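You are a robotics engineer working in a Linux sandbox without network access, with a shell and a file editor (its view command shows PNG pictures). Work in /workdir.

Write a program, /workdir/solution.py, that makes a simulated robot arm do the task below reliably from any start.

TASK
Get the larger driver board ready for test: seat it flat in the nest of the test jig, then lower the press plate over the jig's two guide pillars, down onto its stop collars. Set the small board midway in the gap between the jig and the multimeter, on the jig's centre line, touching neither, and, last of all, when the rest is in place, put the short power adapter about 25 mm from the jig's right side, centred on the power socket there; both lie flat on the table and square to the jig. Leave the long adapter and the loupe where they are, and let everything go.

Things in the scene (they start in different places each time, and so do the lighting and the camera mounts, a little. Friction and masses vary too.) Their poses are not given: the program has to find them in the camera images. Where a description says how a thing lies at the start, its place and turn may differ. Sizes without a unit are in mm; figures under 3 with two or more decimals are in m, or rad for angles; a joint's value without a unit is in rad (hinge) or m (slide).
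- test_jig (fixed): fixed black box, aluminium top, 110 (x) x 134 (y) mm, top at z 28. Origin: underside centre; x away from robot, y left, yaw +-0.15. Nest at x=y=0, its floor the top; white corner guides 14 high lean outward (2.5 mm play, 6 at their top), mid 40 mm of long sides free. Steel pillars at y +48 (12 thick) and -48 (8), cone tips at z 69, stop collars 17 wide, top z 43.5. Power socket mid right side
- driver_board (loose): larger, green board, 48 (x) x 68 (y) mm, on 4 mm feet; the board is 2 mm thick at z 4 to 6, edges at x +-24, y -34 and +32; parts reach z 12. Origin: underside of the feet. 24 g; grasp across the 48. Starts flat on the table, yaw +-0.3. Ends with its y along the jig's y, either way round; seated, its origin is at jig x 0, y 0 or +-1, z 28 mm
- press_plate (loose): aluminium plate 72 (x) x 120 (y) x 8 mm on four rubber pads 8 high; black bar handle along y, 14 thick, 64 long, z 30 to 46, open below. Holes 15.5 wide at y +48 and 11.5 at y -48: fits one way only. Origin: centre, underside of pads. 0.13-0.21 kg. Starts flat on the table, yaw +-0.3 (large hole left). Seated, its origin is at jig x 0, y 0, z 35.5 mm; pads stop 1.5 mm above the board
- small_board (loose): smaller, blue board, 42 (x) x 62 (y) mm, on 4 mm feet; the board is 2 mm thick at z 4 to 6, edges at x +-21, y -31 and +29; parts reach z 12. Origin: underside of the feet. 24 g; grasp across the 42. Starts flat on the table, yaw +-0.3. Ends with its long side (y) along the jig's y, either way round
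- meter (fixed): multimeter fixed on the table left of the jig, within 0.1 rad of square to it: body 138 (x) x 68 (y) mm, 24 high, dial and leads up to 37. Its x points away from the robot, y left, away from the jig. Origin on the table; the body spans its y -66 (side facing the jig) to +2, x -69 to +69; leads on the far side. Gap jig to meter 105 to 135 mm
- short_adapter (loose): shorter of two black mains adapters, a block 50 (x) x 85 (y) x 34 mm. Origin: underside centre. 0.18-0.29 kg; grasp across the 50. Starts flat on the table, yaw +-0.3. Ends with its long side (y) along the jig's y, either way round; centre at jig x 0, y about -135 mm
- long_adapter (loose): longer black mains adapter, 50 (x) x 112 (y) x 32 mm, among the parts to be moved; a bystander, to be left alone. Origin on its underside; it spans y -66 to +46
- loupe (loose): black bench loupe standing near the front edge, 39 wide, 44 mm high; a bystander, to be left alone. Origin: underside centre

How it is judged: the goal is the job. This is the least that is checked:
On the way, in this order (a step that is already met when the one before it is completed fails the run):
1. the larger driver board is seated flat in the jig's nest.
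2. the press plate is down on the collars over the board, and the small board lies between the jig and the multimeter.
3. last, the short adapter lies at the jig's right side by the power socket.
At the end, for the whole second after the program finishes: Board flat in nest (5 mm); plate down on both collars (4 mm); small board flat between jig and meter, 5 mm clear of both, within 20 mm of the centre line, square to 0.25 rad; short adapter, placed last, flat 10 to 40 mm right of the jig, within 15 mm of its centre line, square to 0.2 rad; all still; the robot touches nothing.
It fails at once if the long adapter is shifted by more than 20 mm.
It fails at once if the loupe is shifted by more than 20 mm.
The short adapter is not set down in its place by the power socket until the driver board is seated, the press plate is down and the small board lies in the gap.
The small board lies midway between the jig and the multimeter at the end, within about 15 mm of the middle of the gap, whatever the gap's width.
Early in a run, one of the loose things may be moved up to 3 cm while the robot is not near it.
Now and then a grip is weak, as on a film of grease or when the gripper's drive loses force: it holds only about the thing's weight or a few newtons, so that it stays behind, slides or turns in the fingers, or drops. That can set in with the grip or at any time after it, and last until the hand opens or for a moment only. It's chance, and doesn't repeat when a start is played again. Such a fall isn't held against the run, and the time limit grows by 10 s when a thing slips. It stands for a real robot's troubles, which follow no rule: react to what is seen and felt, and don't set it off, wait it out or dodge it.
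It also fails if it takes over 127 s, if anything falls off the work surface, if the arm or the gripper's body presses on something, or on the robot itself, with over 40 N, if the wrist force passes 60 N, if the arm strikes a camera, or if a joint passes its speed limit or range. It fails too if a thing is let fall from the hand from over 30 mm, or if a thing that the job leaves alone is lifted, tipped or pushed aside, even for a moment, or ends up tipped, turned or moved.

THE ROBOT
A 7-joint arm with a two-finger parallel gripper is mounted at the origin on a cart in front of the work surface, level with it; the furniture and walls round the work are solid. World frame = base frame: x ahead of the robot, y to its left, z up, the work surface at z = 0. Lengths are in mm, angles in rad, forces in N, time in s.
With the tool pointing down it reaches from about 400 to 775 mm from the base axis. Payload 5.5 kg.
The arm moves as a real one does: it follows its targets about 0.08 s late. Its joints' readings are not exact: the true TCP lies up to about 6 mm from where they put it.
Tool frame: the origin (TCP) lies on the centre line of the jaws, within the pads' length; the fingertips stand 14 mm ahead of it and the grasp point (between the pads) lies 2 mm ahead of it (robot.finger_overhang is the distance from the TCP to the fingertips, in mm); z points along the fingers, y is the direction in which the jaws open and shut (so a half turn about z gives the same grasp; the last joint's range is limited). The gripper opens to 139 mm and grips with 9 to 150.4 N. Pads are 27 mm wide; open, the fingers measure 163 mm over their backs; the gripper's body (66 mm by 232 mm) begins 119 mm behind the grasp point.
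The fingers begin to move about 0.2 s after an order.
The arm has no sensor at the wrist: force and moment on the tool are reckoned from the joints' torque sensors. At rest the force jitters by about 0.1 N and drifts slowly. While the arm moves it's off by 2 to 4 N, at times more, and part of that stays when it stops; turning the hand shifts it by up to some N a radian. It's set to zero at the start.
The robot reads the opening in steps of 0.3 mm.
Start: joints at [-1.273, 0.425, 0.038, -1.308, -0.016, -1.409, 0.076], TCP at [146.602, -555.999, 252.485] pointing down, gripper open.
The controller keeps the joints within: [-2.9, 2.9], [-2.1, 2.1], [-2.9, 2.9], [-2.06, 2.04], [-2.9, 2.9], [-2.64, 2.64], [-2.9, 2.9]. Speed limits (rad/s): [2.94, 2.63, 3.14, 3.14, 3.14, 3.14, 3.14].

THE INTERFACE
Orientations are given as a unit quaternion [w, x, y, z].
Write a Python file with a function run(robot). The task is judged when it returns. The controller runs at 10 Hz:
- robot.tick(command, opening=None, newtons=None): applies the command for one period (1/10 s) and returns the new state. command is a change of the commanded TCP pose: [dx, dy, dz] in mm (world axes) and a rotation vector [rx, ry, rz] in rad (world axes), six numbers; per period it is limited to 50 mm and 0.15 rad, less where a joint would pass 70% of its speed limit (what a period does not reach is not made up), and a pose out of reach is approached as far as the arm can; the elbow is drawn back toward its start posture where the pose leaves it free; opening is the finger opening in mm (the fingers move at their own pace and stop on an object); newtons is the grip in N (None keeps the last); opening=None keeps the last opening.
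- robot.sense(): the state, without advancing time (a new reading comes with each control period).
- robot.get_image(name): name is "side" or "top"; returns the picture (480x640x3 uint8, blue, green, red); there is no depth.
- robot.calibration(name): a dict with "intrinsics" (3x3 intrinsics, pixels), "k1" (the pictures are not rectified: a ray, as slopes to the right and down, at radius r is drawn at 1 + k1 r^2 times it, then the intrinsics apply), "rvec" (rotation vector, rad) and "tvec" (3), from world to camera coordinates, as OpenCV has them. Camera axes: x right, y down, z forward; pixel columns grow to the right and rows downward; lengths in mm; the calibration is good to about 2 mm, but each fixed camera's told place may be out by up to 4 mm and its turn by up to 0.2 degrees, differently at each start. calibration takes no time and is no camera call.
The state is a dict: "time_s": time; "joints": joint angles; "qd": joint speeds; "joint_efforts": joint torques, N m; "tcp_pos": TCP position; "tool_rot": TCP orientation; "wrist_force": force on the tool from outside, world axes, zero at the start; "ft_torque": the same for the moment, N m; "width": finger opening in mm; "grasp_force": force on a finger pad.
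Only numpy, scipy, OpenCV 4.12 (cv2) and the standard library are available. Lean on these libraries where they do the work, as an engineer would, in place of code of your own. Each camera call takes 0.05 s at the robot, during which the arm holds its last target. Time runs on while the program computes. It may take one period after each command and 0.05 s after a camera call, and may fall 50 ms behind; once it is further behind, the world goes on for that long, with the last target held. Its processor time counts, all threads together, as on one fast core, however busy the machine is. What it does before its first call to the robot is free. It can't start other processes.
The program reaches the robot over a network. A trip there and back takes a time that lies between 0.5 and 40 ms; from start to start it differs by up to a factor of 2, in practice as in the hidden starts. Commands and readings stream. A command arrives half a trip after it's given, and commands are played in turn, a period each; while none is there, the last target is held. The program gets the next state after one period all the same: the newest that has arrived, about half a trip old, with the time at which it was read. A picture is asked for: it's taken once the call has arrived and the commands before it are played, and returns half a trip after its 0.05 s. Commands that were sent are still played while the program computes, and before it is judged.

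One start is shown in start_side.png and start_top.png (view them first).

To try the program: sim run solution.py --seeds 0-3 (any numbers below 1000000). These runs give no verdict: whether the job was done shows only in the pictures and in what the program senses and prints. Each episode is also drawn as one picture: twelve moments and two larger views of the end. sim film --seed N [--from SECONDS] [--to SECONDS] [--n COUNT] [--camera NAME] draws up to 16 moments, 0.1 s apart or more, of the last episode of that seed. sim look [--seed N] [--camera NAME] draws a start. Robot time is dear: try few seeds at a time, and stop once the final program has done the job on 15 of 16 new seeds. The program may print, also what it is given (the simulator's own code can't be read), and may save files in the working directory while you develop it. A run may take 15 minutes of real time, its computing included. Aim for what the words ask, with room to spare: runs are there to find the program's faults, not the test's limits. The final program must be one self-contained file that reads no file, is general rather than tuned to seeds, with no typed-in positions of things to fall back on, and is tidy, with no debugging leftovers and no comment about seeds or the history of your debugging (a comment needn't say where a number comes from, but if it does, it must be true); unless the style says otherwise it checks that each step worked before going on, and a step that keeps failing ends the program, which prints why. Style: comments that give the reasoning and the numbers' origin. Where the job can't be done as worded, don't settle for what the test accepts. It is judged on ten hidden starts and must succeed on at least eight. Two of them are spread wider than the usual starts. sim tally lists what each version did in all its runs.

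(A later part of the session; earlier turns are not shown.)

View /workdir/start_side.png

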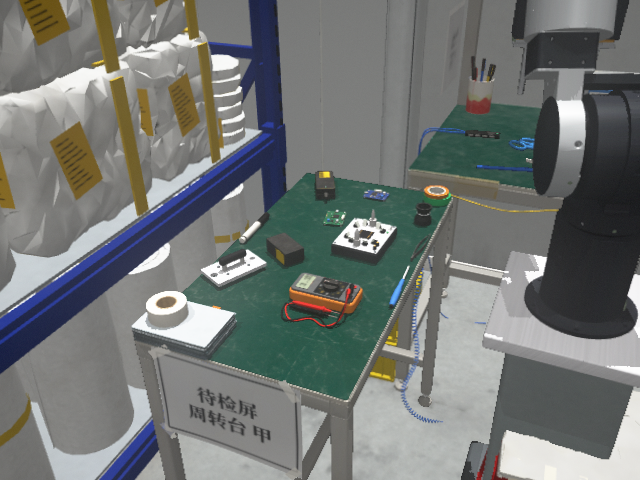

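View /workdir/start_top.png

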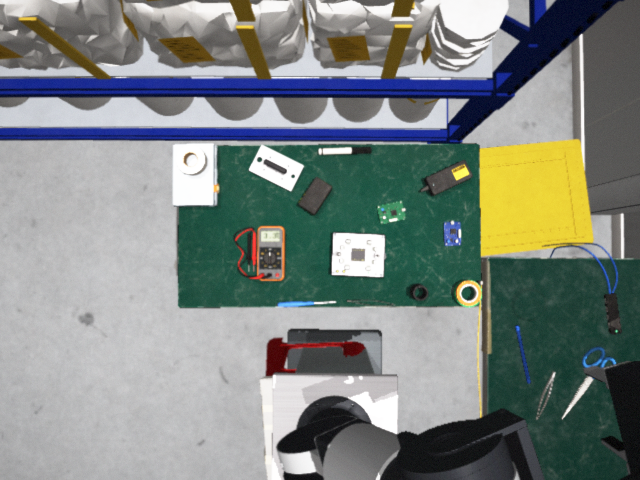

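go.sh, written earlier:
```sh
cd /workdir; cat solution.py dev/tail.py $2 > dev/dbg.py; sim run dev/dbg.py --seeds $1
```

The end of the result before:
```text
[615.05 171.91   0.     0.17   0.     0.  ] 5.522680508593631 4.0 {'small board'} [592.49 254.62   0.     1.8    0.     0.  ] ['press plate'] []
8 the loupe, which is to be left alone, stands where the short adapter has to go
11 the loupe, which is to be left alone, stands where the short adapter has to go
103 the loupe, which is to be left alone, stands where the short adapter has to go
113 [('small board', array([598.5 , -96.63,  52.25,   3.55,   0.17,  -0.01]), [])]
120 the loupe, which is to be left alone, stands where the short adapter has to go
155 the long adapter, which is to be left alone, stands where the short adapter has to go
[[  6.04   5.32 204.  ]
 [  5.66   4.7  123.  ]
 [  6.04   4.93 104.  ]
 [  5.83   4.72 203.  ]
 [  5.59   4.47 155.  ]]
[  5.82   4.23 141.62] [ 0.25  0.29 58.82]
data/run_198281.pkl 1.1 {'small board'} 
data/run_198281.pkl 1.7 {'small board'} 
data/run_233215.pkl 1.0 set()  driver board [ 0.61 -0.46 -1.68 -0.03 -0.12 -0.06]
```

```bash
cd /workdir; PYTHONPATH=dev python3 - <<'E'
from ed import edit
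edit(("""        trials = [flat(*self.top.along_ray(face, face[2] + z)[:2], pose[3], z)
                  for z in range(0, 85, 6)]
""","""        highest = max(top_of(other, self.poses[other]) for other in self.support(name, pose))
        trials = [flat(*self.top.along_ray(face, face[2] + z)[:2], pose[3], z)
                  for z in np.arange(0, highest + 6, 6)]
"""),
("def relative(point",'''def top_of(name, pose):
    return place(CORNERS[name], pose)[:, 2].max()


def relative(point'''),
("""        height = 22 + max(place(CORNERS[name], at)[:, 2].max()
                          for name, at in [*self.scene.poses.items(), *self.expected.items()])
""","""        things = [*self.scene.poses.items(), *self.expected.items()]
        height = 22 + max(top_of(name, at) for name, at in things)
"""),
("pose[2] + CORNERS[name][:, 2].max())","top_of(name, pose))"))
E
cat > dev/inj2.py <<'E'
_step=Arm.step
def step(self,pose=None,opening=None,newtons=None):
    j=G.get('job')
    if G.get('n',0)>0: G['n']-=1; opening=0 if G['n']==0 else G['o']
    elif j and self.held_width and self.target[2]>50:
        w=round(self.held_width)
        if w in DROP and np.hypot(*(self.target-j.scene.poses[JIG])[:2])<DROP[w]:
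            del DROP[w];G['n']=2;G['o']=opening=self.width+8;print(now(),'DROP',w)
    _step(self,pose,opening,newtons)
Arm.step=step
DROP={48:85,14:75}
E
sh dev/go.sh 1-2 dev/inj2.py
```

```text
seed 1: stopped at 127.01 s: out of time (127.01 s, 5.36 s of it while the program computed)
  peaks (forces smoothed over 0.04 s; joint_speed as a share of its limit): {'wrist_N': 35.76, 'joint_speed': 0.54}
  printed:
    log 128617
       0.7 look 
      15.2 offset [ 2.57 -4.01  0.  ] jig [519.47  81.08] dyaw -0.000
      18.3 look 
      22.8 pick driver board [ 555.05 -176.9     0.      1.9 ] room 10.0 turn 0.0 along 0.0 w 47.7 dz 3.5
      25.0 DROP 48
    driver board: it slipped out of the fingers; looking again
      29.5 look  MOVED driver board [ 555.05 -176.9     0.      1.9     0.      0.  ] -> [525.81  68.75  36.54   2.9   -0.29   0.  ]
      37.7 pick driver board [525.81  68.75  36.54   2.9 ] room 10.0 turn 0.0 along 0.0 w 47.4 dz 3.5
      45.3 insert True [-0.62 -0.24  1.17]
      48.9 look  driver board err [ 1.52 -0.62 -0.48] yaw -0.004 tilt [-0.04  0.06] mis 0.26
      52.8 pick press plate [648.76 181.04   0.    -0.06] room 10.0 turn 0.0 along 0.0 w 13.8 dz 3.5
      54.5 DROP 14
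    press plate: it slipped out of the fingers; looking again
      58.8 look  MOVED press plate [648.76 181.04   0.    -0.06   0.     0.  ] -> [589.41 124.76  17.38   5.15  -0.04   0.36]
    moving the driver board to a free place first
    press plate: the fingers don't get down beside it; looking again
      67.9 look  MOVED press plate [589.41 124.76  17.38   5.15  -0.04   0.36] -> [620.3  130.21   6.9    4.94  -0.06   0.23]
    moving the press plate to a free place first
      76.4 pick press plate [620.3  130.21   6.9    4.94] room 10.0 turn 0.0 along 0.0 w 13.8 dz 3.5
      85.3 look  press plate err [-0.62 -0.5   0.  ] yaw -0.010 tilt [0. 0.] mis 0.10
      89.1 pick press plate [635.38 147.5    0.     4.93] room 10.0 turn 0.0 along 0.0 w 13.8 dz 3.5
      98.8 insert True [-0.3  -0.12  0.34]
     102.2 look  press plate err [-0.67  0.13 -0.12] yaw 0.002 tilt [-0.01 -0.01] mis 0.11
     107.3 pick small board [514.57 -60.21   0.     2.21] room 10.0 turn 0.0 along 0.0 w 41.7 dz 3.1
     116.2 look  small board err [-0.12 -0.42  0.  ] yaw 0.002 tilt [0. 0.] mis 0.13
     119.5 pick short adapter [ 593.12 -284.17    0.      0.88] room 10.0 turn 0.0 along 0.0 w 50.1 dz 3.1
seed 2: ran (122.21 s, 3.96 s of it while the program computed)
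  peaks (forces smoothed over 0.04 s; joint_speed as a share of its limit): {'wrist_N': 33.41, 'joint_speed': 0.53}
  printed:
    log 759003
       0.8 look 
      14.6 offset [-2.85 -0.58  0.  ] jig [467.79 -53.42] dyaw -0.000
      17.3 look 
      22.0 pick driver board [ 592.   -194.7     0.      1.22] room 10.0 turn 0.0 along 0.0 w 47.7 dz 3.5
      24.0 DROP 48
    driver board: it slipped out of the fingers; looking again
      28.0 look  MOVED driver board [ 592.   -194.7     0.      1.22    0.      0.  ] -> [548.   -80.17  14.46   0.99   0.02   0.42]
      38.5 pick driver board [548.   -80.17  14.46   0.99] room 10.0 turn 0.0 along 0.0 w 47.7 dz 3.5
      48.2 insert True [ 0.16 -0.15 -1.7 ]
      51.5 look  driver board err [-0.21  0.5   0.33] yaw 0.001 tilt [ 0.01 -0.01] mis 0.30
      55.1 pick press plate [ 660.94 -104.04    0.      0.9 ] room 10.0 turn 0.0 along 0.0 w 13.8 dz 3.5
      57.0 DROP 14
    press plate: it slipped out of the fingers; looking again
      60.8 look  MOVED press plate [ 660.94 -104.04    0.      0.9     0.      0.  ] -> [564.06 -69.65   8.     0.83   0.04   0.22]
    moving the press plate to a free place first
      69.7 pick press plate [564.06 -69.65   8.     0.83] room 10.0 turn 0.0 along 0.0 w 13.8 dz 3.5
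      77.9 look  press plate err [-1.07  0.34  0.  ] yaw -0.000 tilt [0. 0.] mis 0.14
      81.2 pick press plate [596.03 -84.56   0.     0.83] room 10.0 turn 0.0 along 0.0 w 13.8 dz 3.5
      90.5 insert True [ 0.06  0.06 -0.29]
      93.5 look  press plate err [ 0.42 -1.22 -2.1 ] yaw 0.007 tilt [-0.01 -0.02] mis 0.16
      99.3 pick small board [691.96 168.88   0.     2.41] room 10.0 turn 0.0 along 0.0 w 41.7 dz 4.1
     107.7 look  small board err [0.05 0.43 0.  ] yaw -0.012 tilt [0. 0.] mis 0.14
     112.3 pick short adapter [610.66  60.93   0.     1.72] room 10.0 turn 0.0 along 0.0 w 50.1 dz 4.1
     120.9 look  short adapter err [0.6  0.39 0.  ] yaw -0.003 tilt [0. 0.] mis 0.18
    done: everything is seen in its place
seed 1 drawn, picture: /workdir/pics/film_30_1.png
seed 2 drawn, picture: /workdir/pics/film_30_2.png
2 run
```

```bash
cd /workdir; PYTHONPATH=dev python3 - <<'E'
from ed import edit
edit((("    def covering","    def fit_in_space"),'''    def covering(self, name):
        """The things of the job that overhang this one on the table, or may do so if it
        isn't seen."""
        if self.poses[name][2] > 0:
            return []
        own = footprint(name, self.poses[name], 30 if name in self.unseen else -2)
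        return [other for other in (PLATE, SHORT) if face_height(other) > face_height(name)
                and other not in self.unseen and overlap(own, footprint(other, self.poses[other]))]

'''))
E
cat solution.py; awk 'length>100' solution.py
```

```text
"""Load the test jig: driver board, press plate, small board, short adapter.

The fixed cameras find each thing by matching a small solid model of it. Cameras and arm
disagree by some millimetres, more than the plate's 1.75 mm of play, so the hand first
feels for the jig's pillars to tie the two together. Things are then lowered under force
control, and every step is checked in fresh pictures and repeated if it did not work.

Lengths are in mm, angles in rad, forces in N. A pose is (x, y, z, yaw, tilt x, tilt y).
"""
import itertools
import math
from collections import namedtuple

import cv2
import numpy as np
from scipy.spatial.transform import Rotation

cv2.setNumThreads(1)    # processor time counts for all threads together


class Failure(Exception):
    """The job can't go on; the message says why."""


class Retry(Exception):
    """This attempt at a step failed, and the hand is empty."""


# ---------------------------------------------------------------- models of the things
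# Outlines and heights come from the task's description; colours (BGR) and the places of
# small parts were measured in the camera pictures.

MAT, WHITE, STEEL = (58, 74, 32), (250, 250, 250), (160, 160, 160)
DARK, BLACK = (60, 62, 66), (34, 34, 36)


def prism(outline, z0, z1, top, side):
    corners = np.array([(x, y, z) for z in (z1, z0) for x, y in outline], float)
    return corners, top, side or tuple(0.65 * c for c in top)


def box(x0, x1, y0, y1, z0, z1, top, side=None):
    return prism([(x0, y0), (x1, y0), (x1, y1), (x0, y1)], z0, z1, top, side)


def disc(x, y, r, z0, z1, top, side=None):
    a = np.arange(12) * math.pi / 6
    return prism(np.c_[x + r * np.cos(a), y + r * np.sin(a)], z0, z1, top, side)


def board(w, l, colour):
    """Both boards carry the same parts; w and l are half the width and the length."""
    screws = [disc(x, y, 2, 6, 7, STEEL) for x in (4 - w, w - 4) for y in (4 - l, l - 6)]
    return [box(-w, w, -l, l - 2, 4, 6, colour), *screws,
            box(-5, 9, -2.3, 11.7, 6, 7.5, DARK), box(-7, -1, -21.5, -14, 6, 8, DARK),
            box(w - 7.5, w - 1.5, -11.5, 10, 6, 11, WHITE),
            box(-3.7, 3.7, l - 8.5, l + 0.5, 6, 9, (215, 220, 220)),
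            disc(-12.5, -21.4, 3.2, 6, 11, (245, 160, 80)),
            disc(8.6, -21.4, 3.7, 6, 12, WHITE)]


def jig():
    signs = list(itertools.product((-1, 1), repeat=2))
    guides = [part for sx, sy in signs for x0, x1, y0, y1 in ((28, 35, 21, 31), (11, 21, 37, 44))
              for part in (box(sx * x0, sx * (x1 + 2), sy * y0, sy * y1, 28, 34, WHITE, BLACK),
                           box(sx * x0, sx * x1, sy * y0, sy * y1, 34, 42, WHITE, (225,) * 3))]
    pillars = [part for y, r in ((-48, 4), (48, 6)) for part in
               (disc(0, y, 8, 28, 43.5, WHITE, STEEL), disc(0, y, r, 43.5, 59, (205,) * 3, STEEL),
                disc(0, y, r / 2, 59, 67, STEEL, STEEL))]
    terminals = [disc(-43, y, 3.5, 28, 39, (130, 210, 240), BLACK) for y in (35, 52)]
    parts = sorted(guides + pillars + terminals, key=lambda part: round(part[0][:, 1].mean()))
    return [box(-55, 55, -67, 67, 0, 26.5, BLACK, BLACK), box(-54, 54, -66, 66, 26.5, 28, WHITE),
            box(-16, 16, -17, 17, 28, 28, DARK), *parts]


JIG, METER, LONG, LOUPE = 'test jig', 'multimeter', 'long adapter', 'loupe'
DRIVER, PLATE, SMALL, SHORT = 'driver board', 'press plate', 'small board', 'short adapter'

# Each model lists its main body first, then its parts in painting order.
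MODELS = {
    JIG: jig(),
    METER: [box(-68, 68, -65, 1, 0, 24, (65, 135, 235)),
            box(-63, 63, -61, -3, 24, 24, (130, 130, 135)),
            box(30, 56, -54, -8, 24, 24, (190, 220, 215)),
            box(-39, 15, -58, -5, 24, 24, BLACK), disc(-12, -31, 15, 24, 33, DARK),
            box(-30, 51, 16, 24, 0, 8, BLACK), box(-30, 51, 4, 12, 0, 10, (50, 50, 240))],
    LONG: [box(-25, 25, -66, 46, 0, 32, DARK, BLACK), box(-3, 3, 46, 66, 12, 20, DARK),
           box(-14, 15, -60, -22, 32, 32, (70, 225, 250))],
    LOUPE: [disc(0, 0, 19.5, 0, 44, BLACK, BLACK)],
    DRIVER: board(24, 34, (82, 125, 55)),
    PLATE: [box(-36, 36, -60, 60, 8, 16, WHITE), disc(0, 48, 7.75, 16, 16, MAT),
            disc(0, -48, 5.75, 16, 16, MAT), disc(0, -24, 4, 16, 32, STEEL, STEEL),
            disc(0, 24, 4, 16, 32, STEEL, STEEL), box(-3.5, 3.5, -29, 29, 31, 35, BLACK, BLACK),
            box(-6.5, 6.5, -32, 32, 34, 42, BLACK, BLACK),
            box(-3.5, 3.5, -29, 29, 42, 45, (50, 50, 52), BLACK)],
    SMALL: board(21, 31, (160, 85, 65)),
    SHORT: [box(-25, 25, -42.5, 42.5, 0, 34, DARK, BLACK)],
}
CORNERS = {name: np.vstack([part[0] for part in parts]) for name, parts in MODELS.items()}


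def face_height(name):
    """Height of the main body's upper face above the thing's origin."""
    return MODELS[name][0][0][0, 2]


def flat(x, y, yaw, z=0.0):
    return np.array([x, y, z, yaw, 0.0, 0.0])


def orientation(pose):
    """Rotation matrix of a pose: the yaw, then the tilt about the world's x and y."""
    tilt = cv2.Rodrigues(np.array([pose[4], pose[5], 0.0]))[0]
    return tilt @ cv2.Rodrigues(np.array([0.0, 0.0, pose[3]]))[0]


def place(points, pose):
    return np.asarray(points, float) @ orientation(pose).T + pose[:3]


def top_of(name, pose):
    return place(CORNERS[name], pose)[:, 2].max()


def relative(point, pose):
    return (point[:3] - pose[:3]) @ orientation(pose)


def wrap(angle, period=2 * math.pi):
    return (angle + period / 2) % period - period / 2


def paint(canvas, name, pose, to_pixels, above=-math.inf):
    """Draws a model, or only as much of it as is above a height."""
    points = place(CORNERS[name], pose)
    points[:, 2] = np.maximum(points[:, 2], above)
    pixels = np.round(to_pixels(points) * 16).astype(np.int32)
    for corners, top, side in MODELS[name]:
        own, pixels = pixels[:len(corners)], pixels[len(corners):]
        if pose[2] + corners[0, 2] > above:
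            cv2.fillConvexPoly(canvas, cv2.convexHull(own), side, cv2.LINE_8, 4)
            cv2.fillConvexPoly(canvas, own[:len(own) // 2], top, cv2.LINE_8, 4)


# ---------------------------------------------------------------- vision

AREA_ORIGIN, AREA_SIZE = np.array([270.0, -450.0]), np.array([540, 960])  # bench and margin
CELL = 3.0      # grid of the coarse search, about one pixel of the top camera


class Camera:
    def __init__(self, calibration):
        self.turn = cv2.Rodrigues(np.asarray(calibration['rvec'], float))[0]
        self.centre = -self.turn.T @ np.asarray(calibration['tvec'], float).ravel()
        k = np.asarray(calibration['intrinsics'], float)
        self.focal, self.axis, self.k1 = np.diag(k)[:2], k[:2, 2], calibration['k1']
        self.picture = None

    def project(self, points):
        p = (points - self.centre) @ self.turn.T
        s = p[..., :2] / p[..., 2:]
        return s * (1 + self.k1 * (s * s).sum(-1, keepdims=True)) * self.focal + self.axis

    def along_ray(self, points, z):
        """The points at height z that this camera can't tell from the given ones."""
        rays = points - self.centre
        return self.centre + rays * (z - self.centre[2]) / rays[..., 2:]

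    def plan_view(self, z):
        """The picture redrawn on the plane at height z; rows run along x, columns along y."""
        cells = np.moveaxis(np.indices((AREA_SIZE / CELL).astype(int)), 0, -1)
        points = np.dstack([AREA_ORIGIN + cells * CELL, np.full(cells.shape[:2], z)])
        return cv2.remap(self.picture, self.project(points).astype(np.float32), None,
                         cv2.INTER_LINEAR)


def features(picture):
    """Log brightness, green against red, blue against green: a shadow alters mainly the first."""
    mix = np.array([[0.2, 0.2, 0.2], [0, 1, -1], [1, -1, 0]], np.float32)
    return cv2.transform(np.log(picture.astype(np.float32) + 15), mix)


def bench_mask(camera):
    """Returns the cells that show bare mat, and the bench top as the hull of those."""
    blue, green, red = cv2.split(cv2.GaussianBlur(camera.plan_view(0), (0, 0), 0.7))
    # Green stays above red both in deep shadow and under a veil of glare.
    mat = (green - red > 3 + 0.08 * green) & (blue < green + 3)
    _, labels, stats, _ = cv2.connectedComponentsWithStats(
        cv2.morphologyEx(mat.astype(np.uint8), cv2.MORPH_OPEN, np.ones((5, 5))))
    largest = labels == 1 + np.argmax(stats[1:, cv2.CC_STAT_AREA])
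    bench = np.zeros(mat.shape, np.uint8)
    cv2.fillConvexPoly(bench, cv2.convexHull(cv2.findNonZero(largest.astype(np.uint8))), 1)
    return mat & (bench > 0), bench > 0


def make_templates(name):
    """Plan views of a thing at every yaw it may have, with masks of it and of a rim round it."""
    if name in (JIG, METER):
        yaws = np.linspace(-0.4, 0.4, 9)
    else:
        yaws = np.radians(np.arange(0, 180 if name == SHORT else 360, 10))
    half = int(np.hypot(*CORNERS[name][:, :2].T).max() / CELL) + 3
    size = 2 * half + 1
    templates = []
    for yaw in yaws:
        canvas = np.full((3 * size, 3 * size, 3), MAT, np.uint8)
        paint(canvas, name, flat(0, 0, yaw), lambda p: p[:, 1::-1] * 3 / CELL + 3 * half + 1)
        covered = cv2.resize((canvas != MAT).any(2).astype(np.float32), (size, size),
                             interpolation=cv2.INTER_AREA) > 0.5
        grown = cv2.dilate(covered.astype(np.uint8), np.ones((3, 3)), iterations=2)
        inside = cv2.erode(grown, np.ones((3, 3)), iterations=3)
        small = cv2.resize(canvas, (size, size), interpolation=cv2.INTER_AREA)
        templates.append((yaw, features(cv2.GaussianBlur(small, (0, 0), 0.9)),
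                          np.float32(inside), np.float32(grown - inside)))
    return templates


def search(camera, name, templates, allowed, count, rim_weight):
    """The best few distinct poses of a thing in the plan view, by squared difference from
    its templates. The rim shows mat, so it must not count for a thing lying on another."""
    seen = features(cv2.GaussianBlur(camera.plan_view(face_height(name)), (0, 0), 0.5))
    rows, columns = seen.shape[:2]
    spectra = [cv2.dft(c) for c in (*cv2.split(seen), (seen * seen).sum(2))]

    def transform(kernel):
        padded = np.zeros((rows, columns), np.float32)
        padded[:len(kernel), :len(kernel)] = kernel
        return cv2.dft(padded)

    def correlate(spectrum, kernel):
        return cv2.mulSpectrums(spectrum, kernel, 0, conjB=True)

    def invert(spectrum):
        return cv2.idft(spectrum, flags=cv2.DFT_SCALE | cv2.DFT_REAL_OUTPUT)

    costs = []
    for _, template, inside, rim in templates:
        weight = (inside + rim_weight * rim) / (inside + rim_weight * rim).sum()
        weighted = template * weight[..., None]
        kernel = transform(weight)
        cross = sum(correlate(spectra[c], transform(weighted[..., c])) for c in range(3))
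        cost = invert(correlate(spectra[3], kernel) - 2 * cross) + (weighted * template).sum()
        # Most of an even change of colour is forgiven, for things in shadow or glare.
        for c in range(3):
            cost -= 0.85 * (invert(correlate(spectra[c], kernel)) - weighted[..., c].sum()) ** 2
        costs.append(cost)
    costs = np.roll(costs, len(weight) // 2, (1, 2))
    best, poses = np.where(allowed, costs.min(0), np.inf), []
    for _ in range(count):
        i, j = np.unravel_index(np.argmin(best), best.shape)
        yaw = templates[np.argmin(costs[:, i, j])][0]
        poses.append(flat(*(AREA_ORIGIN + CELL * np.array([i, j])), yaw))
        best[max(i - 8, 0):i + 9, max(j - 8, 0):j + 9] = np.inf
    return poses


class Patch:
    """The part of a picture round one thing, to be compared with drawings of its model."""
    FINE = 4    # drawn four times finer than the picture, for edges within a pixel

    def __init__(self, camera, name, pose, others):
        self.camera, self.name = camera, name
        pixels = camera.project(place(CORNERS[name], pose))
        limit = np.array(camera.picture.shape[1::-1])
        self.low = np.clip(pixels.min(0) - 6, 0, limit - 8).astype(int)
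        high = np.clip(pixels.max(0) + 7, self.low + 8, limit).astype(int)
        self.size = tuple(high - self.low)
        self.seen = cv2.GaussianBlur(
            camera.picture[self.low[1]:high[1], self.low[0]:high[0]], (0, 0), 0.7)
        self.backdrop = np.full((*(self.FINE * np.array(self.size[::-1])), 3), MAT, np.uint8)
        for other in sorted(others, key=lambda n: others[n][2]):
            paint(self.backdrop, other, others[other], self.to_pixels)
        # The jig's guides and pillars stand in front of a thing that lies on the jig.
        on_jig = JIG in others and pose[2] + face_height(name) > 29
        self.jig = others[JIG] if on_jig else None

    def to_pixels(self, points):
        return (self.camera.project(points) - self.low + 0.5) * self.FINE - 0.5

    def shrink(self, canvas):
        small = cv2.resize(canvas, self.size, interpolation=cv2.INTER_AREA)
        return cv2.GaussianBlur(small.astype(np.float32), (0, 0), 1.0)

    def draw(self, pose):
        canvas = self.backdrop.copy()
        paint(canvas, self.name, pose, self.to_pixels)
        if self.jig is not None:
            paint(canvas, JIG, self.jig, self.to_pixels, max(pose[2] + face_height(self.name), 28))
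        return self.shrink(canvas)

    def compare(self, drawn):
        """Relative difference from the picture after allowing for light and shadow, and
        the factor by which that difference follows the drawing."""
        def smooth(a):
            return cv2.GaussianBlur(a.sum(2), (0, 0), 4)[..., None]
        gain = np.clip(smooth(self.seen * drawn) / smooth(drawn * drawn), 0.45, 1.35)
        scale = gain * drawn.mean(2, keepdims=True) * 0.3 + 40
        difference = self.seen - gain * drawn
        difference -= 0.7 * cv2.GaussianBlur(difference, (0, 0), 6)     # glare and tint
        return difference / scale, gain / scale

    def misfit(self, pose):
        """How well the thing explains the picture where it would show: near 0 if it is
        there, over 1 if the picture is better explained without it."""
        drawn, without = self.draw(pose), self.shrink(self.backdrop)
        shows = np.abs(drawn - without).max(2) > 12
        errors = [np.log1p((self.compare(d)[0][shows] ** 2).sum(1) / 0.1).sum()
                  for d in (drawn, without)]
        return (errors[0] + 1) / (errors[1] + 1)


def fit(cameras, name, pose, others, free=(0, 1, 3)):
    """Gauss-Newton fit of the chosen pose entries to the pictures; returns (misfit, pose)."""
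    patches = [Patch(camera, name, pose, others) for camera in cameras]
    steps = np.diag([1, 1, 1, 0.025, 0.04, 0.04])[list(free)]   # each about half a pixel
    for turn in range(16):
        slopes, errors = [], []
        outlier = max(10 * 0.6 ** turn, 1)      # wide at first, while the edges are still off
        for patch in patches:
            error, factor = patch.compare(patch.draw(pose))
            # Cauchy weights keep what isn't modelled from pulling on the fit.
< truncated lines 322-793 >
...urn) - math.pi / 2 for at, yaw in stops]
            now = azimuth(self.arm.target) - self.arm.target[3] - math.pi / 2
            return abs(wrists[0] - now) + 100 * max(np.abs(wrists).max() - WRIST_RANGE, 0)
        return min((cost(k * math.pi), k * math.pi) for k in range(-6, 7))[::-1]

    # ---- tying the cameras to the arm

    def feel_for_jig(self):
        """Centres the jaws on both pillars together, then on each from the side."""
        jig_pose = self.scene.poses[JIG]
        x_axis, y_axis = orientation(jig_pose).T[:2]
        # The pillars' outer sides are at y +54 and -52.
        middle = place([0, 1, 0], jig_pose)
        along = (self.feel(middle, jig_pose[3] + math.pi / 2, 106, FULL_OPENING)
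                 - middle[:2]) @ y_axis[:2]
        self.arm.shift_frame(along * y_axis)
        across = []
        for y, width, opening in ((48, 12, 44), (-48, 8, 22)):
            pillar = place([0, y, 0], jig_pose)
            across.append((self.feel(pillar, jig_pose[3], width, opening)
                           - pillar[:2]) @ x_axis[:2])
            self.arm.shift_frame(across[-1] * x_axis)
        # What is left at the second pillar is the error in the jig's yaw.
        self.arm.shift_frame(-across[1] / 2 * x_axis)
        jig_pose[3] += across[1] / 96

    def feel(self, point, yaw, width, opening):
        """The tips stay 8 mm over the collars, as the arm's height may be 6 mm out."""
        arm = self.arm
        pose = flat(*point[:2], yaw + self.hand_yaw((point, yaw))[0], 51.5)
        for _ in range(3):
            self.travel(pose, opening)
            arm.move(pose, 150)
            arm.arrive()
            centre = arm.centre_on_fixed(width)
            if centre is not None:
                return centre
        raise Failure("the jig's pillars are not where the camera sees them")

    # ---- goals

    def goal(self, name):
        if name not in self.goals:      # chosen when its turn comes, and then kept
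            self.goals[name] = self.choose_goal(name)
        return self.goals[name]

    def choose_goal(self, name):
        jig_pose = self.scene.poses[JIG]
        if name == SMALL:
            # Midway between the jig's left side and where its centre line meets the meter.
            a, b = (relative(p, jig_pose) for p in
                    place([[-69, -66, 0], [69, -66, 0]], self.scene.poses[METER]))
            local = 0, (67 + np.interp(0, [a[0], b[0]], [a[1], b[1]])) / 2, 0
        else:
            local = {DRIVER: (0, 0, 28), PLATE: (0, 0, 35.5), SHORT: (0, -134.5, 0)}[name]
        x, y, z = place(local, jig_pose)
        goal = flat(x, y, jig_pose[3], z)
        return self.clear_of_bystanders(name, goal) if z == 0 else goal

    def clear_of_bystanders(self, name, goal):
        """The goal itself, or if a bystander stands at it, the nearest pose that clears
        the bystander and is still at the asked place to within 10 mm."""
        shifts = sorted(itertools.product(range(-10, 11, 2), repeat=2), key=np.linalg.norm)
        for shift in shifts:
            pose = np.r_[place([*shift, 0], goal), goal[3:]]
            blocking = [n for n in self.in_the_way(name, pose) if n in (LONG, LOUPE)]
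            if not blocking:
                if any(shift):
                    print(f'the {name} goes {math.hypot(*shift):.0f} mm off its place, '
                          'to keep clear of a bystander')
                return pose
        raise Failure(f'the {blocking[0]}, which is to be left alone, stands where the '
                      f'{name} has to go')

    def in_the_way(self, name, pose):
        """The things that the thing, or the fingers that let it go, would touch there."""
        x, y = GRASPS[name][0] / 2 + FINGER_THICKNESS + 8, PAD_WIDTH / 2 + 4
        fingers = place([[-x, -y, 0], [x, -y, 0], [x, y, 0], [-x, y, 0]], pose)[:, :2]
        needed = footprint(name, pose, 4), fingers.astype(np.float32)
        return [other for other, at in self.scene.poses.items() if other != name
                and any(overlap(outline, footprint(other, at)) for outline in needed)]

    def in_place(self, name):
        pose, goal = self.scene.poses[name], self.goal(name)
        x, y, z = relative(pose, goal)
        # The plate fits one way only; it can't get down to its height the other way round.
        errors = np.abs([x, y, wrap(pose[3] - goal[3], math.pi)])
        # The cameras tell height to about 2 mm and tilt to 0.06. Touch is surer: of a thing
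        # that was felt to reach its seat they need only show that it stayed there.
        errors = np.r_[errors / TOLERANCES[name], abs(z) / 3.5, np.hypot(*pose[4:]) / 0.1]
        limit = 1.7 if name in self.felt_seated else 1
        return name not in self.scene.unseen and errors.max() < limit

    def free_place(self, name, near):
        """The nearest bare spot with room for the thing and the fingers, off all goals."""
        taken = (self.scene.heights(name) > 0).astype(np.uint8)
        jig_pose = self.scene.poses[JIG]
        fill(taken, place([[x, y, 0] for x in (-45, 45) for y in (-185, 200)], jig_pose), 1)
        coarse = int(CELL)
        points = AREA_ORIGIN + np.moveaxis(np.indices(AREA_SIZE), 0, -1)[::coarse, ::coarse]
        radius = np.linalg.norm(points, axis=2)
        distance = np.where((radius > REACH[0]) & (radius < REACH[1]),
                            np.linalg.norm(points - near[:2], axis=2), np.inf)
        half = np.abs(CORNERS[name][:, :2]).max(0) + ((5, 5) if name == PLATE else (26, 22))
        options = []
        for turn in np.radians([0, 30, -30, 60, -60, 90]):
            kernel = np.zeros((61, 61), np.uint8)
            corners = cv2.boxPoints(((30, 30), tuple(2 * half[::-1] / CELL),
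                                     -math.degrees(near[3] + turn)))
            cv2.fillConvexPoly(kernel, np.round(corners).astype(np.int32), 1)
            blocked = cv2.dilate(taken[::coarse, ::coarse], kernel) > 0
            cost = np.where(blocked, np.inf, distance) + 60 * abs(turn)
            cell = np.unravel_index(np.argmin(cost), cost.shape)
            options.append((cost[cell], flat(*points[cell], near[3] + turn)))
        cost, pose = min(options, key=lambda option: option[0])
        if cost < np.inf:
            return pose
        if self.scene.poses[name][2] == 0:      # at least where it came from is free
            return self.scene.poses[name]
        raise Failure(f'there is no free place to put the {name} down')

    # ---- picking and placing

    def advance(self, name):
        """Brings the thing to its goal, or first makes the room that this needs."""
        goal = self.goal(name)
        blocking = self.scene.covering(name)
        if goal[2] == 0:
            blocking += [n for n in self.in_the_way(name, goal) if n in GRASPS]
        if blocking:
            name, goal = blocking[0], None
        pose = self.scene.poses[name]
        if name == PLATE and pose[2] > 0:
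            goal = None     # its holes can only be told apart against the mat
        if np.hypot(*pose[4:]) < 0.15:
            pose[4:] = 0    # the jaws level a small tilt, and the cameras can't tell it well
        grasp = self.plan_grasp(name, 0)
        if name in LENGTHS and (name in self.obstructed or (grasp.room < 3.5 and pose[2] == 0)):
            endwise = self.plan_grasp(name, math.pi / 2)
            if endwise.room > min(grasp.room + 1, 3.5):
                grasp, goal = endwise, None
        if goal is None:
            print(f'moving the {name} to a free place first')
            goal = self.free_place(name, pose)
        self.transfer(name, grasp, goal)

    def plan_grasp(self, name, turn):
        """Shares the free space on each side of the thing between both faces of a finger."""
        width, tips, _, slack = GRASPS[name]
        if turn:
            width, slack = LENGTHS[name], 6
        pose, heights = self.scene.poses[name], self.scene.heights(name)
        frame = pose + (0, 0, 0, turn, 0, 0)
        outward = np.arange(FINGER_THICKNESS + 21.0)     # up to 10 mm on each face
        sideways = np.linspace(-1, 1, 17) * (PAD_WIDTH / 2 + 2.5)
        options = []
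        for along in np.linspace(-slack, slack, 7):
            gaps = []
            for side in (-1, 1):
                points = place(np.stack(np.meshgrid(side * (width / 2 + outward),
                                                    along + sideways, tips), -1)[:, :, 0], frame)
                hit = (sample(heights, points) > points[..., 2] + 3).any(0)
                free = outward[np.argmax(hit)] if hit.any() else outward[-1]
                gaps.append((free - FINGER_THICKNESS) / 2)
            left, right = np.maximum(gaps, 2.5)
            options.append(Grasp(min(gaps), turn, along, (right - left) / 2, width,
                                 width + left + right))
        return max(options, key=lambda g: min(g.room, 6) - 0.15 * abs(g.along))

    def transfer(self, name, grasp, goal):
        pose = self.scene.poses[name]
        # Only the plate has a wrong way round; the others take the smaller turn.
        turn = wrap(goal[3] - pose[3], 2 * math.pi if name == PLATE else math.pi)
        yaw = pose[3] + grasp.turn
        yaw += self.hand_yaw((pose, yaw), (goal, yaw + turn))[0]
        self.expected.pop(name, None)
        self.felt_seated.discard(name)
        self.pick(name, grasp, yaw)
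        goal = np.r_[goal[:3], pose[3] + turn, 0, 0]
        if not self.put(name, grasp, goal, yaw + turn):
            spot = self.free_place(name, pose)
            print(f"the {name} doesn't go into its place; putting it down to grasp it anew")
            self.put(name, grasp, spot, yaw + spot[3] - pose[3], at_any_rate=True)

    def pick(self, name, grasp, yaw):
        arm, pose = self.arm, self.scene.poses[name]
        _, tips, newtons, _ = GRASPS[name]
        at = place([grasp.across, grasp.along, tips], pose + (0, 0, 0, grasp.turn, 0, 0))
        hand = np.r_[at, yaw, np.clip(pose[4:], -0.4, 0.4)]
        self.travel(hand, grasp.opening)
        doubt = 3 if self.table_felt else 7     # about the hand's height
        # Near a neighbour, or off the table, the fingers may meet something on the way down.
        start = at[2] + (doubt if tips < 5 else 0)
        if grasp.room < 3.5 or pose[2] > 0:
            reach = grasp.opening / 2 + FINGER_THICKNESS + 4
            grid = np.mgrid[-reach:reach, -18:19, :1].reshape(3, -1).T
            nearby = sample(self.scene.heights(name), place(grid, hand)).max()
            start = max(start, doubt + max(nearby, top_of(name, pose)))
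        arm.move(np.r_[at[:2], start, hand[3:]], 200)
        arm.arrive()
        # A board's edge is too low to trust the arm's height: feel for what is below it.
        z = arm.lower(math.inf, at[2] - (doubt + 3 if tips < 5 else 0))
        self.obstructed.discard(name)
        if z is not None:
            if z > at[2] + doubt + (0 if pose[2] == 0 else 3):
                self.obstructed.add(name)
                raise Retry("the fingers don't get down beside it")
            arm.step(np.r_[arm.target[:2], z + 1.2, arm.target[3:]])
            if pose[2] == 0 and tips < 5:
                arm.shift_frame(np.array([0, 0, z]))
                self.table_felt = True
        arm.close(grasp.width, newtons)
        if abs(arm.width - grasp.width) > 4:
            felt = arm.width
            arm.release(max(grasp.opening, min(felt + 6, FULL_OPENING)))
            raise Retry(f'the fingers shut to {felt:.0f} mm instead of {grasp.width}')

    def carry(self, name, hand):
        """Takes the load to above the hand's pose: low, and over bare mat where it can,
        so that a slip does little harm."""
        arm, tips = self.arm, GRASPS[name][1]
        heights = self.scene.heights(name)[::4, ::4]
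        radius = max(np.hypot(*CORNERS[name][:, :2].T).max(), 45)

        def swept(r):
            kernel = cv2.getStructuringElement(cv2.MORPH_ELLIPSE, (2 * int(r / 4) + 1,) * 2)
            return cv2.dilate(heights, kernel).repeat(4, 0).repeat(4, 1)

        below = swept(0.7 * radius) > 0
        bulge, path = min(self.routes(hand), key=lambda route: abs(route[0]) + 3 * (
            np.linalg.norm(np.diff(route[1], axis=0), axis=1) @ sample(below, route[1][1:])))
        # The margin allows for a load that has slid down in the fingers.
        height = max(sample(swept(radius + 12), path).max() + 20 + tips, arm.target[2] + 15)
        arm.move_to_height(height, 200)
        arm.move(np.r_[hand[:2], height, hand[3:]], 350, bulge)

    def put(self, name, grasp, goal, yaw, at_any_rate=False):
        """Sets the load down and lets go; returns False, still holding it, if it is badly
        held or doesn't get down to its place."""
        arm, tips = self.arm, GRASPS[name][1]
        hand = np.r_[place([0, grasp.along, tips], goal + (0, 0, 0, grasp.turn, 0, 0)), yaw, 0, 0]
        self.carry(name, hand)
        well_held = abs(arm.width - grasp.width) < 4
        if not (well_held or at_any_rate):
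            return False
        if goal[2] > 0:
            if not self.insert(name, hand):
                return False
        else:
            arm.move_to_height(hand[2] + (12 if well_held and tips < 5 else 20))
            arm.arrive()
            arm.lower(hand[2] + 4, hand[2] - 5)
        arm.release(min(arm.width + 10, FULL_OPENING))
        self.expected[name] = goal
        return True

    def insert(self, name, hand):
        """Lowers the board between its guides or the plate over its pillars.

        The jaws centre a load across, but along its length it lies in the hand only as well
        as the camera placed it. If it stops on top of the guides or cone tips, it is
        lifted and tried a little to either side in that direction."""
        arm = self.arm
        # Above its seat, a board meets the guides at 14 and the plate the cone tips at 25.5.
        entry, inside = (14, 5) if name == DRIVER else (25.5, 8)
        for shift in (0, 4.5, -4.5):
            above = np.r_[place([0, shift, entry + 6], hand), hand[3:]]
            if shift:
                arm.move_to_height(above[2], 60)
            arm.move(above, 150)
            arm.arrive()
            z = arm.lower(math.inf, hand[2] - 7, give_way=True)
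            if z is not None and abs(z - hand[2]) < 2:
                self.felt_seated.add(name)
            # Stopping a little high may only mean that it hangs low in the fingers; the
            # cameras will tell.
            if z is None or z < hand[2] + inside:
                return True
            if z < hand[2] + entry - 9:     # past the entry and jammed, which no shift helps
                break
        return False


def run(robot):
    templates = {name: make_templates(name) for name in MODELS if name != LOUPE}
    try:
        Job(robot, templates).run()
        print('done: everything is seen in its place')
    except Failure as reason:
        print(f'stopped: {reason}')
```

```bash
cd /workdir; PYTHONPATH=dev python3 - <<'E'
from ed import edit
edit(("np.linspace(-0.4, 0.4, 9)","np.linspace(-0.5, 0.5, 11)"),
("""            self.put(name, grasp, spot, yaw + spot[3] - pose[3], at_any_rate=True)
""","""            spot[3] += self.hand_yaw((spot, yaw + spot[3] - pose[3]))
            self.put(name, grasp, spot, yaw + spot[3] - pose[3], at_any_rate=True)
"""),
("""            return self.scene.poses[name]
        raise""","""            return self.scene.poses[name].copy()
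        raise"""),
('''        """For stops of (position, yaw) to be made in turn, the number of half turns to add
        to all yaws: the least turning that keeps the last joint in range; and its cost."""''',
'''        """For stops of (position, yaw) to be made in turn, the multiple of a half turn to add
        to all the yaws: the least turning that keeps the last joint in range."""'''),
("return min((cost(k * math.pi), k * math.pi) for k in range(-6, 7))[::-1]","return min(math.pi * np.arange(-6, 7), key=cost)"),
("self.hand_yaw((point, yaw))[0]","self.hand_yaw((point, yaw))"),("(goal, yaw + turn))[0]","(goal, yaw + turn))"),
("""        if blocking:
            name, goal""","""        if name == PLATE and self.adapter_is_early():
            blocking.append(SHORT)
        if blocking:
            name, goal"""),
("    def free_place(self",'''    def adapter_is_early(self):
        """Whether the short adapter, which must come last, happens to lie in its place."""
        pose, jig_pose = self.scene.poses[SHORT], self.scene.poses[JIG]
        x, y, _ = relative(pose, jig_pose) - SEATS[SHORT]
        return max(abs(x), abs(y)) < 20 and abs(wrap(pose[3] - jig_pose[3], math.pi)) < 0.27

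    def free_place(self'''),
("local = {DRIVER: (0, 0, 28), PLATE: (0, 0, 35.5), SHORT: (0, -134.5, 0)}[name]","local = SEATS[name]"),
("# What counts as done","""# In the jig's frame. The adapter: half the jig, the 25 mm gap, and half its own length.
SEATS = {DRIVER: (0, 0, 28), PLATE: (0, 0, 35.5), SHORT: (0, -(67 + 25 + 42.5), 0)}

# What counts as done"""),
("Grips, slowing for the last few mm so as not to flick the thing away.","Grips something of about that width, slowly so as not to flick it away."),
)
E
cat > dev/reach.py <<'E'
import glob,numpy as np
from scipy.optimize import least_squares
L=np.vstack([np.fromfile(f).reshape(-1,25) for f in glob.glob('data/log_*.bin')]);L=L[np.hypot(L[:,11],L[:,12])<.01]
r=np.hypot(L[:,7],L[:,8]);z=L[:,9];q=L[:,18:]
print('q min',q.min(0).round(2),'max',q.max(0).round(2),'r',r.min(),r.max())
f=lambda p:np.hypot(r,z+p[0])-np.sqrt(p[1]**2+p[2]**2+2*p[1]*p[2]*np.cos(q[:,3]+p[3]))
s=least_squares(f,[100,400,380,0]);p=s.x;print(p,np.std(s.fun))
for zz in (0,30,60,110,150):
    print(zz,[np.sqrt(p[1]**2+p[2]**2+2*p[1]*p[2]*np.cos(a+p[3])-(zz+p[0])**2).round() for a in (-2.06,-.5,-.2)])
E
python3 dev/reach.py; sed -n 318,660p solution.py
```

```text
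q min [-1.27  0.11 -0.56 -2.03 -0.21 -1.41 -2.47] max [ 0.64  0.88  0.39 -1.03  0.28 -0.7   2.65] r 407.75344912184636 713.2605602524704
[ 1.83242761e+02  6.32719840e+02  3.02470065e+02 -2.97963965e-01] 12.961562841840712
0 [np.float64(433.0), np.float64(852.0), np.float64(891.0)]
30 [np.float64(419.0), np.float64(845.0), np.float64(885.0)]
60 [np.float64(402.0), np.float64(837.0), np.float64(877.0)]
110 [np.float64(367.0), np.float64(820.0), np.float64(861.0)]
150 [np.float64(331.0), np.float64(805.0), np.float64(847.0)]
        outlier = max(10 * 0.6 ** turn, 1)      # wide at first, while the edges are still off
        for patch in patches:
            error, factor = patch.compare(patch.draw(pose))
            # Cauchy weights keep what isn't modelled from pulling on the fit.
            weight = 1 / np.sqrt(1 + (error * error).sum(2, keepdims=True) / outlier)
            errors.append((weight * error).ravel())
            slopes.append([(weight * factor * (patch.draw(pose + s) - patch.draw(pose - s))
                            ).ravel() / 2 for s in steps])
        change = np.linalg.lstsq(np.hstack(slopes).T, np.hstack(errors), rcond=1e-3)[0]
        pose = pose + np.clip(1.3 * change, -3, 3) @ steps
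        if outlier == 1 and np.abs(change).max() < 0.06:
            break
    return np.mean([patch.misfit(pose) for patch in patches]), pose


def footprint(name, pose, margin=0.0):
    """Outline of the whole thing on the table, grown by about the margin."""
    corners = CORNERS[name].copy()
    corners[:, :2] *= 1 + margin / np.abs(corners[:, :2]).max(0)
    return cv2.convexHull(place(corners, pose)[:, :2].astype(np.float32))[:, 0]


def overlap(outline, other):
    return cv2.intersectConvexConvex(outline, other)[0] > 1


def fill(plan, outline, value):
    """Draws an outline on a map of the bench with 1 mm cells."""
    cells = np.round(outline[:, :2] - AREA_ORIGIN)[:, ::-1].astype(np.int32)
    cv2.fillConvexPoly(plan, cv2.convexHull(cells), value)


def sample(plan, points):
    cells = np.clip(np.round(points[..., :2] - AREA_ORIGIN).astype(int), 0, AREA_SIZE - 1)
    return plan[cells[..., 0], cells[..., 1]]


class Scene:
    """Where everything is, in the top camera's coordinates."""
    CERTAIN, FOUND = 0.4, 0.7   # misfits at which to stop searching, and to accept the best
    CLUTTER_HEIGHT = 40  # taken for whatever is neither mat nor one of the known things

    def __init__(self, robot, templates):
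        self.robot, self.templates = robot, templates
        self.top = Camera(robot.calibration('top'))
        self.side = Camera(robot.calibration('side'))
        self.poses, self.unseen, self.clutter = {}, set(), None
        self.take_pictures()
        self.bench = self.searched = bench_mask(self.top)[1]
        for name in (JIG, METER):
            pose = search(self.top, name, templates[name], self.bench, 1, 0.5)[0]
            misfit, self.poses[name] = fit([self.top], name, pose, {})
            if misfit > 0.9:
                raise Failure(f"can't find the {name}")
        # The side camera only serves to tell heights. Shift it so that it agrees with the
        # top camera at the jig, where heights matter.
        seen = fit([self.side], JIG, self.poses[JIG], {})[1]
        self.side.centre[:2] += (self.poses[JIG] - seen)[:2]
        self.look({})

    def take_pictures(self):
        self.top.picture = self.robot.get_image('top').astype(np.float32)
        self.side.picture = self.robot.get_image('side').astype(np.float32)

    def look(self, expected):
        """Finds all loose things anew, trying first the poses where some are expected.
        One that isn't seen keeps its last pose and is listed as unseen."""
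        before, self.poses = self.poses, {name: self.poses[name] for name in (JIG, METER)}
        self.unseen = set()
        for name in (LONG, PLATE, DRIVER, SMALL, SHORT):
            if name == DRIVER and name in before and before[name][2] > 0 and overlap(
                    footprint(PLATE, self.poses[PLATE]), footprint(DRIVER, before[name], -8)):
                self.poses[name] = before[name]     # in the nest, and hidden by the plate
            elif not self.find(name, expected.get(name)):
                if name not in before:
                    raise Failure(f"can't find the {name}")
                self.poses[name] = before[name]
                self.unseen.add(name)
        self.find_loupe()
        if self.clutter is None:    # the rest doesn't move, and isn't searched again
            self.clutter = self.find_clutter()
            self.searched = self.bench & ~self.clutter[::int(CELL), ::int(CELL)]

    def candidates(self, name, expected):
        """Yields (misfit, pose), the likeliest explanations first."""
        if expected is not None:
            yield self.fit_in_space(name, expected)
        for rim_weight in (0.5, 0):
            for pose in search(self.top, name, self.templates[name], self.searched, 3,
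                               rim_weight):
                misfit, pose = fit([self.top], name, pose, self.poses)
                if misfit < 1 and self.support(name, pose):
                    # It may also just lie close by: a raised pose has to be clearly better.
                    raised = self.fit_on_top(name, pose)
                    from_side = Patch(self.side, name, pose, self.poses).misfit(pose)
                    if raised[0] < 0.8 * (misfit + from_side) / 2:
                        misfit, pose = raised
                yield misfit, pose

    def find(self, name, expected):
        misfit, pose = math.inf, None
        for candidate in self.candidates(name, expected):
            if candidate[0] < misfit:
                misfit, pose = candidate
            if misfit < self.CERTAIN:
                break
        if misfit > self.FOUND:
            return False
        if pose[2] < 4 and np.hypot(*pose[4:]) < 0.15:  # on the table, close to a neighbour
            pose = fit([self.top], name, flat(*pose[[0, 1, 3]]), self.poses)[1]
        if name == PLATE and pose[2] == 0:
            pose[3] += math.pi * (self.hole_radius(pose, 48) < self.hole_radius(pose, -48))
        self.poses[name] = pose
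        return True

    def find_loupe(self):
        """The loupe is the dark ring without green in it, where nothing else is known to lie."""
        plan = self.top.plan_view(0.75 * face_height(LOUPE))
        greenness = np.clip(plan[..., 1] - plan[..., 2], 0, 25)
        known = self.known_area(2)[::int(CELL), ::int(CELL)]
        greenness[known | ~self.bench | (plan.max(2) > 140)] = 20
        radius = CELL * np.hypot(*np.mgrid[-11:12, -11:12])
        ring, around = (radius > 13) & (radius < 18), (radius > 26) & (radius < 33)
        score = cv2.filter2D(greenness, -1, around / around.sum() - 2 * ring / ring.sum())
        cell = np.unravel_index(np.argmax(score), score.shape)
        self.poses[LOUPE] = flat(*(AREA_ORIGIN + CELL * np.array(cell)), 0)

    def support(self, name, pose):
        """The other things that this one lies over."""
        own = footprint(name, pose, -2)
        return [other for other, at in self.poses.items()
                if other != name and overlap(own, footprint(other, at))]

    def covering(self, name):
        """The things of the job that overhang this one on the table, or may do so if it
        isn't seen."""
        if self.poses[name][2] > 0:
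            return []
        own = footprint(name, self.poses[name], 30 if name in self.unseen else -2)
        return [other for other in (PLATE, SHORT) if face_height(other) > face_height(name)
                and other not in self.unseen and overlap(own, footprint(other, self.poses[other]))]

    def fit_in_space(self, name, pose):
        """Fits height and tilt as well, with both cameras, unless the thing is on the table."""
        if pose[2] == 0 and not self.support(name, pose):
            return fit([self.top], name, pose, self.poses)
        return fit([self.top, self.side], name, pose, self.poses, range(6))

    def fit_on_top(self, name, pose):
        """For a thing fallen onto another: tries heights along the top camera's ray."""
        face = np.array([pose[0], pose[1], face_height(name)])
        highest = max(top_of(other, self.poses[other]) for other in self.support(name, pose))
        trials = [flat(*self.top.along_ray(face, face[2] + z)[:2], pose[3], z)
                  for z in np.arange(0, highest + 6, 6)]
        trials.sort(key=lambda p: Patch(self.side, name, p, self.poses).misfit(p))
        return min((self.fit_in_space(name, p) for p in trials[:3]), key=lambda f: f[0])

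    def hole_radius(self, pose, y):
        """How far the dark of one of the plate's holes reaches from the hole's centre."""
        # The inner edge is left out, as the handle may show there.
        grid = np.mgrid[-11:11.1:0.5, -4:10.1:0.5].reshape(2, -1).T * np.sign(y)
        radius = np.hypot(*grid.T)
        points = place(np.c_[grid + (0, y), np.full(len(grid), face_height(PLATE))], pose)
        # Red tells the metal from all that may show through: mat, boards, the blue rack.
        red = cv2.remap(self.top.picture, self.top.project(points)[None].astype(np.float32),
                        None, cv2.INTER_LINEAR)[0, :, 2]
        metal = np.percentile(red[(radius > 9.5) & (radius < 11)], 25)
        return np.percentile(radius[(red <= (metal + red.min()) / 2) & (radius < 11)], 90)

    def find_clutter(self):
        mat = bench_mask(self.top)[0]
        other = cv2.morphologyEx((~mat).astype(np.uint8), cv2.MORPH_OPEN, np.ones((3, 3)))
        other = cv2.resize(other, None, fx=CELL, fy=CELL, interpolation=cv2.INTER_NEAREST)
        return (other > 0) & ~self.known_area(6)

    def known_area(self, margin):
        """Map of the table that the things found so far hide from the top camera."""
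        known = np.zeros(AREA_SIZE, np.uint8)
        for name, pose in self.poses.items():
            fill(known, self.top.along_ray(place(CORNERS[name], pose), 0), 1)
        return cv2.dilate(known, np.ones((2 * margin + 1,) * 2)) > 0

    def heights(self, without):
        """Height map of the bench, 1 mm cells, with one thing left out."""
        plan = self.clutter * np.float32(self.CLUTTER_HEIGHT)
        parts = [place(part[0], pose) for name, pose in self.poses.items() if name != without
                 for part in MODELS[name]]
        for corners in sorted(parts, key=lambda c: c[:, 2].max()):
            fill(plan, corners, float(corners[:, 2].max()))
        return plan


# ---------------------------------------------------------------- arm

TICK = 0.1
FINGER_THICKNESS, PAD_WIDTH, FULL_OPENING = 12, 27, 139
REACH = 410, 740        # kept inside the 400 to 775 of the arm
WRIST_RANGE = 2.6       # kept inside the last joint's 2.9


def azimuth(point):
    return math.atan2(point[1], point[0])


def arc(start, end, bulge, share):
    """Points of a path that bows sideways by the bulge, at the given shares of its length."""
    chord = end - start
    sideways = np.array([-chord[1], chord[0], 0]) / max(np.hypot(*chord[:2]), 1)
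    return start + np.outer(share, chord) + np.outer(4 * share * (1 - share) * bulge, sideways)


def reading_error(point):
    """What this arm reads more than the truth: 4.2 mm outward and 0.0037 rad clockwise
    about its base. Fitted to where the top camera saw things that the arm had set down."""
    x, y = point[:2]
    return 4.2 * np.array([x, y, 0]) / math.hypot(x, y) + 0.0037 * np.array([y, -x, 0])


class Arm:
    """Moves the fingertips, in the scene's coordinates. The hand's pose is like a thing's:
    at yaw 0 the fingers point down and the jaws shut along x."""
    # Spreading each change of speed over 0.7 s keeps the arm's 2 Hz sway small.
    RAMP = np.array([1, 2, 3, 3, 3, 2, 1]) / 15
    DOWN = Rotation.from_euler('xz', [math.pi, math.pi / 2])

    def __init__(self, robot):
        self.robot, self.state = robot, robot.sense()
        self.offset = np.zeros(3)       # what remains between arm and camera, found by touch
        self.held_width = None
        self.target = self.measured(azimuth(self.state['tcp_pos']) - math.pi / 2)

    @property
    def force(self):
        return np.array(self.state['wrist_force'])

    @property
    def width(self):
        return self.state['width']

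    def measured(self, near_yaw=None):
        near_yaw = self.target[3] if near_yaw is None else near_yaw
        tool = Rotation.from_quat(self.state['tool_rot'], scalar_first=True)
        tips = self.state['tcp_pos'] + tool.apply([0, 0, self.robot.finger_overhang])
        turn = (tool * self.DOWN.inv()).as_matrix()
        yaw = near_yaw + wrap(math.atan2(turn[1, 0], turn[0, 0]) - near_yaw)
        return np.array([*(tips - reading_error(tips) - self.offset), yaw, -turn[1, 2], turn[0, 2]])

    def shift_frame(self, change):
        self.offset += change
        self.target[:3] -= change

    def step(self, pose=None, opening=None, newtons=None):
        pose = self.target if pose is None else pose
        old, new = orientation(self.target), orientation(pose)
        shift = (pose[:3] - self.target[:3] + reading_error(pose) - reading_error(self.target)
                 + (new - old)[:, 2] * self.robot.finger_overhang)
        turn = Rotation.from_matrix(new @ old.T).as_rotvec()
        self.state = self.robot.tick([*shift, *turn], opening, newtons)
        self.target = np.array(pose, float)

    def wait(self, ticks, opening=None, newtons=None):
        for _ in range(ticks):
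            self.step(None, opening, newtons)

    def move(self, pose, speed=450, bulge=0.0, opening=None):
        """Moves without feeling for contact; raises Retry if what it holds drops out."""
        start = self.target
        length = np.linalg.norm(pose[:3] - start[:3]) + abs(bulge)
        # The last joint makes up the hand's turn less the base's, and has its own limit.
        wrist = pose[3] - start[3] - azimuth(pose) + azimuth(start)
        seconds = max(length / speed, np.linalg.norm(pose[3:] - start[3:]) / 1.4,
                      abs(wrist) / 1.8, TICK)
        ticks = math.ceil(seconds / TICK)
        share = np.cumsum(np.convolve(np.ones(ticks) / ticks, self.RAMP))
        for point, s in zip(arc(start[:3], pose[:3], bulge, share), share):
            self.step(np.r_[point, start[3:] + s * (pose[3:] - start[3:])], opening)
            # Going down, it must stop at once: what fell now lies under the fingertips.
            if pose[2] < start[2] and self.load_shifted():
                return self.move(pose, speed / 3)
        self.load_shifted()

    def load_shifted(self):
        """Whether the fingers have closed further on the load. Raises Retry if it's gone."""
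        if self.held_width is None or self.width > self.held_width - 3:
            return False
        self.wait(3)
        if self.width < 1.5:
            self.held_width = None
            raise Retry('it slipped out of the fingers')
        self.held_width = self.width
        return True

    def move_to_height(self, z, speed=250, opening=None):
        self.move(np.r_[self.target[:2], z, self.target[3:]], speed, opening=opening)

    def arrive(self):
        """Waits in free space until the hand is at its target. The controller doesn't make
        up what a limit kept it from doing, so a lasting error is commanded again."""
        for _ in range(3):
            for _ in range(7):
                self.step()
                error = self.measured() - self.target
                if np.abs(error[:3]).max() < 0.8 and np.abs(error[3:]).max() < 0.006:
                    return
            if np.abs(error[:3]).max() < 2 and np.abs(error[3:]).max() < 0.015:
                return
            wanted, self.target = self.target, self.measured()
            self.move(wanted, 100)
        raise Failure(f"the arm can't reach {np.round(self.target[:3])}")

    def lower(self, slow_below, lowest, give_way=False):
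        """Lowers until something stops the hand; returns at what height, or None. With
        give_way it yields sideways, so that cones and sloping guides can centre the load.

        The arm meets a rigid stop with nearly 4 N for each mm/s, hence the slow speed; a
        load that is met early slides in the fingers first. The force reading alone may be
        off by 4 N, so the hand must also have stopped moving."""
        rest, stalled = self.force, []
        while self.target[2] > lowest:
            push, z = self.force - rest, self.measured()[2]
            pose = self.target.copy()
            if push[2] < 4:
                stalled = []
                pose[2] -= 2.5 if pose[2] - 2 > slow_below else 0.65
            else:
                stalled.append(z)
                pose[2] += np.clip((push[2] - 10) / 40, -0.15, 1.5)
            patience = 6 if give_way else 3
            stopped = len(stalled) >= patience and stalled[-patience] - z < 0.15
            # A long creep means that the load is caught at one end and turns in the fingers.
            if stopped or len(stalled) > 16:
                self.unload(z, rest)
                return z
            if give_way:
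                excess = push[:2] - np.clip(push[:2], -2, 2)
                pose[:2] += np.clip(0.06 * excess, -0.6, 0.6)
            self.step(pose)
            self.load_shifted()
        return None

    def unload(self, z, rest):
        """Backs off a contact at height z: fingers that move while pressed down jam."""
        for lift in np.arange(0.4, 2.5, 0.25):
```

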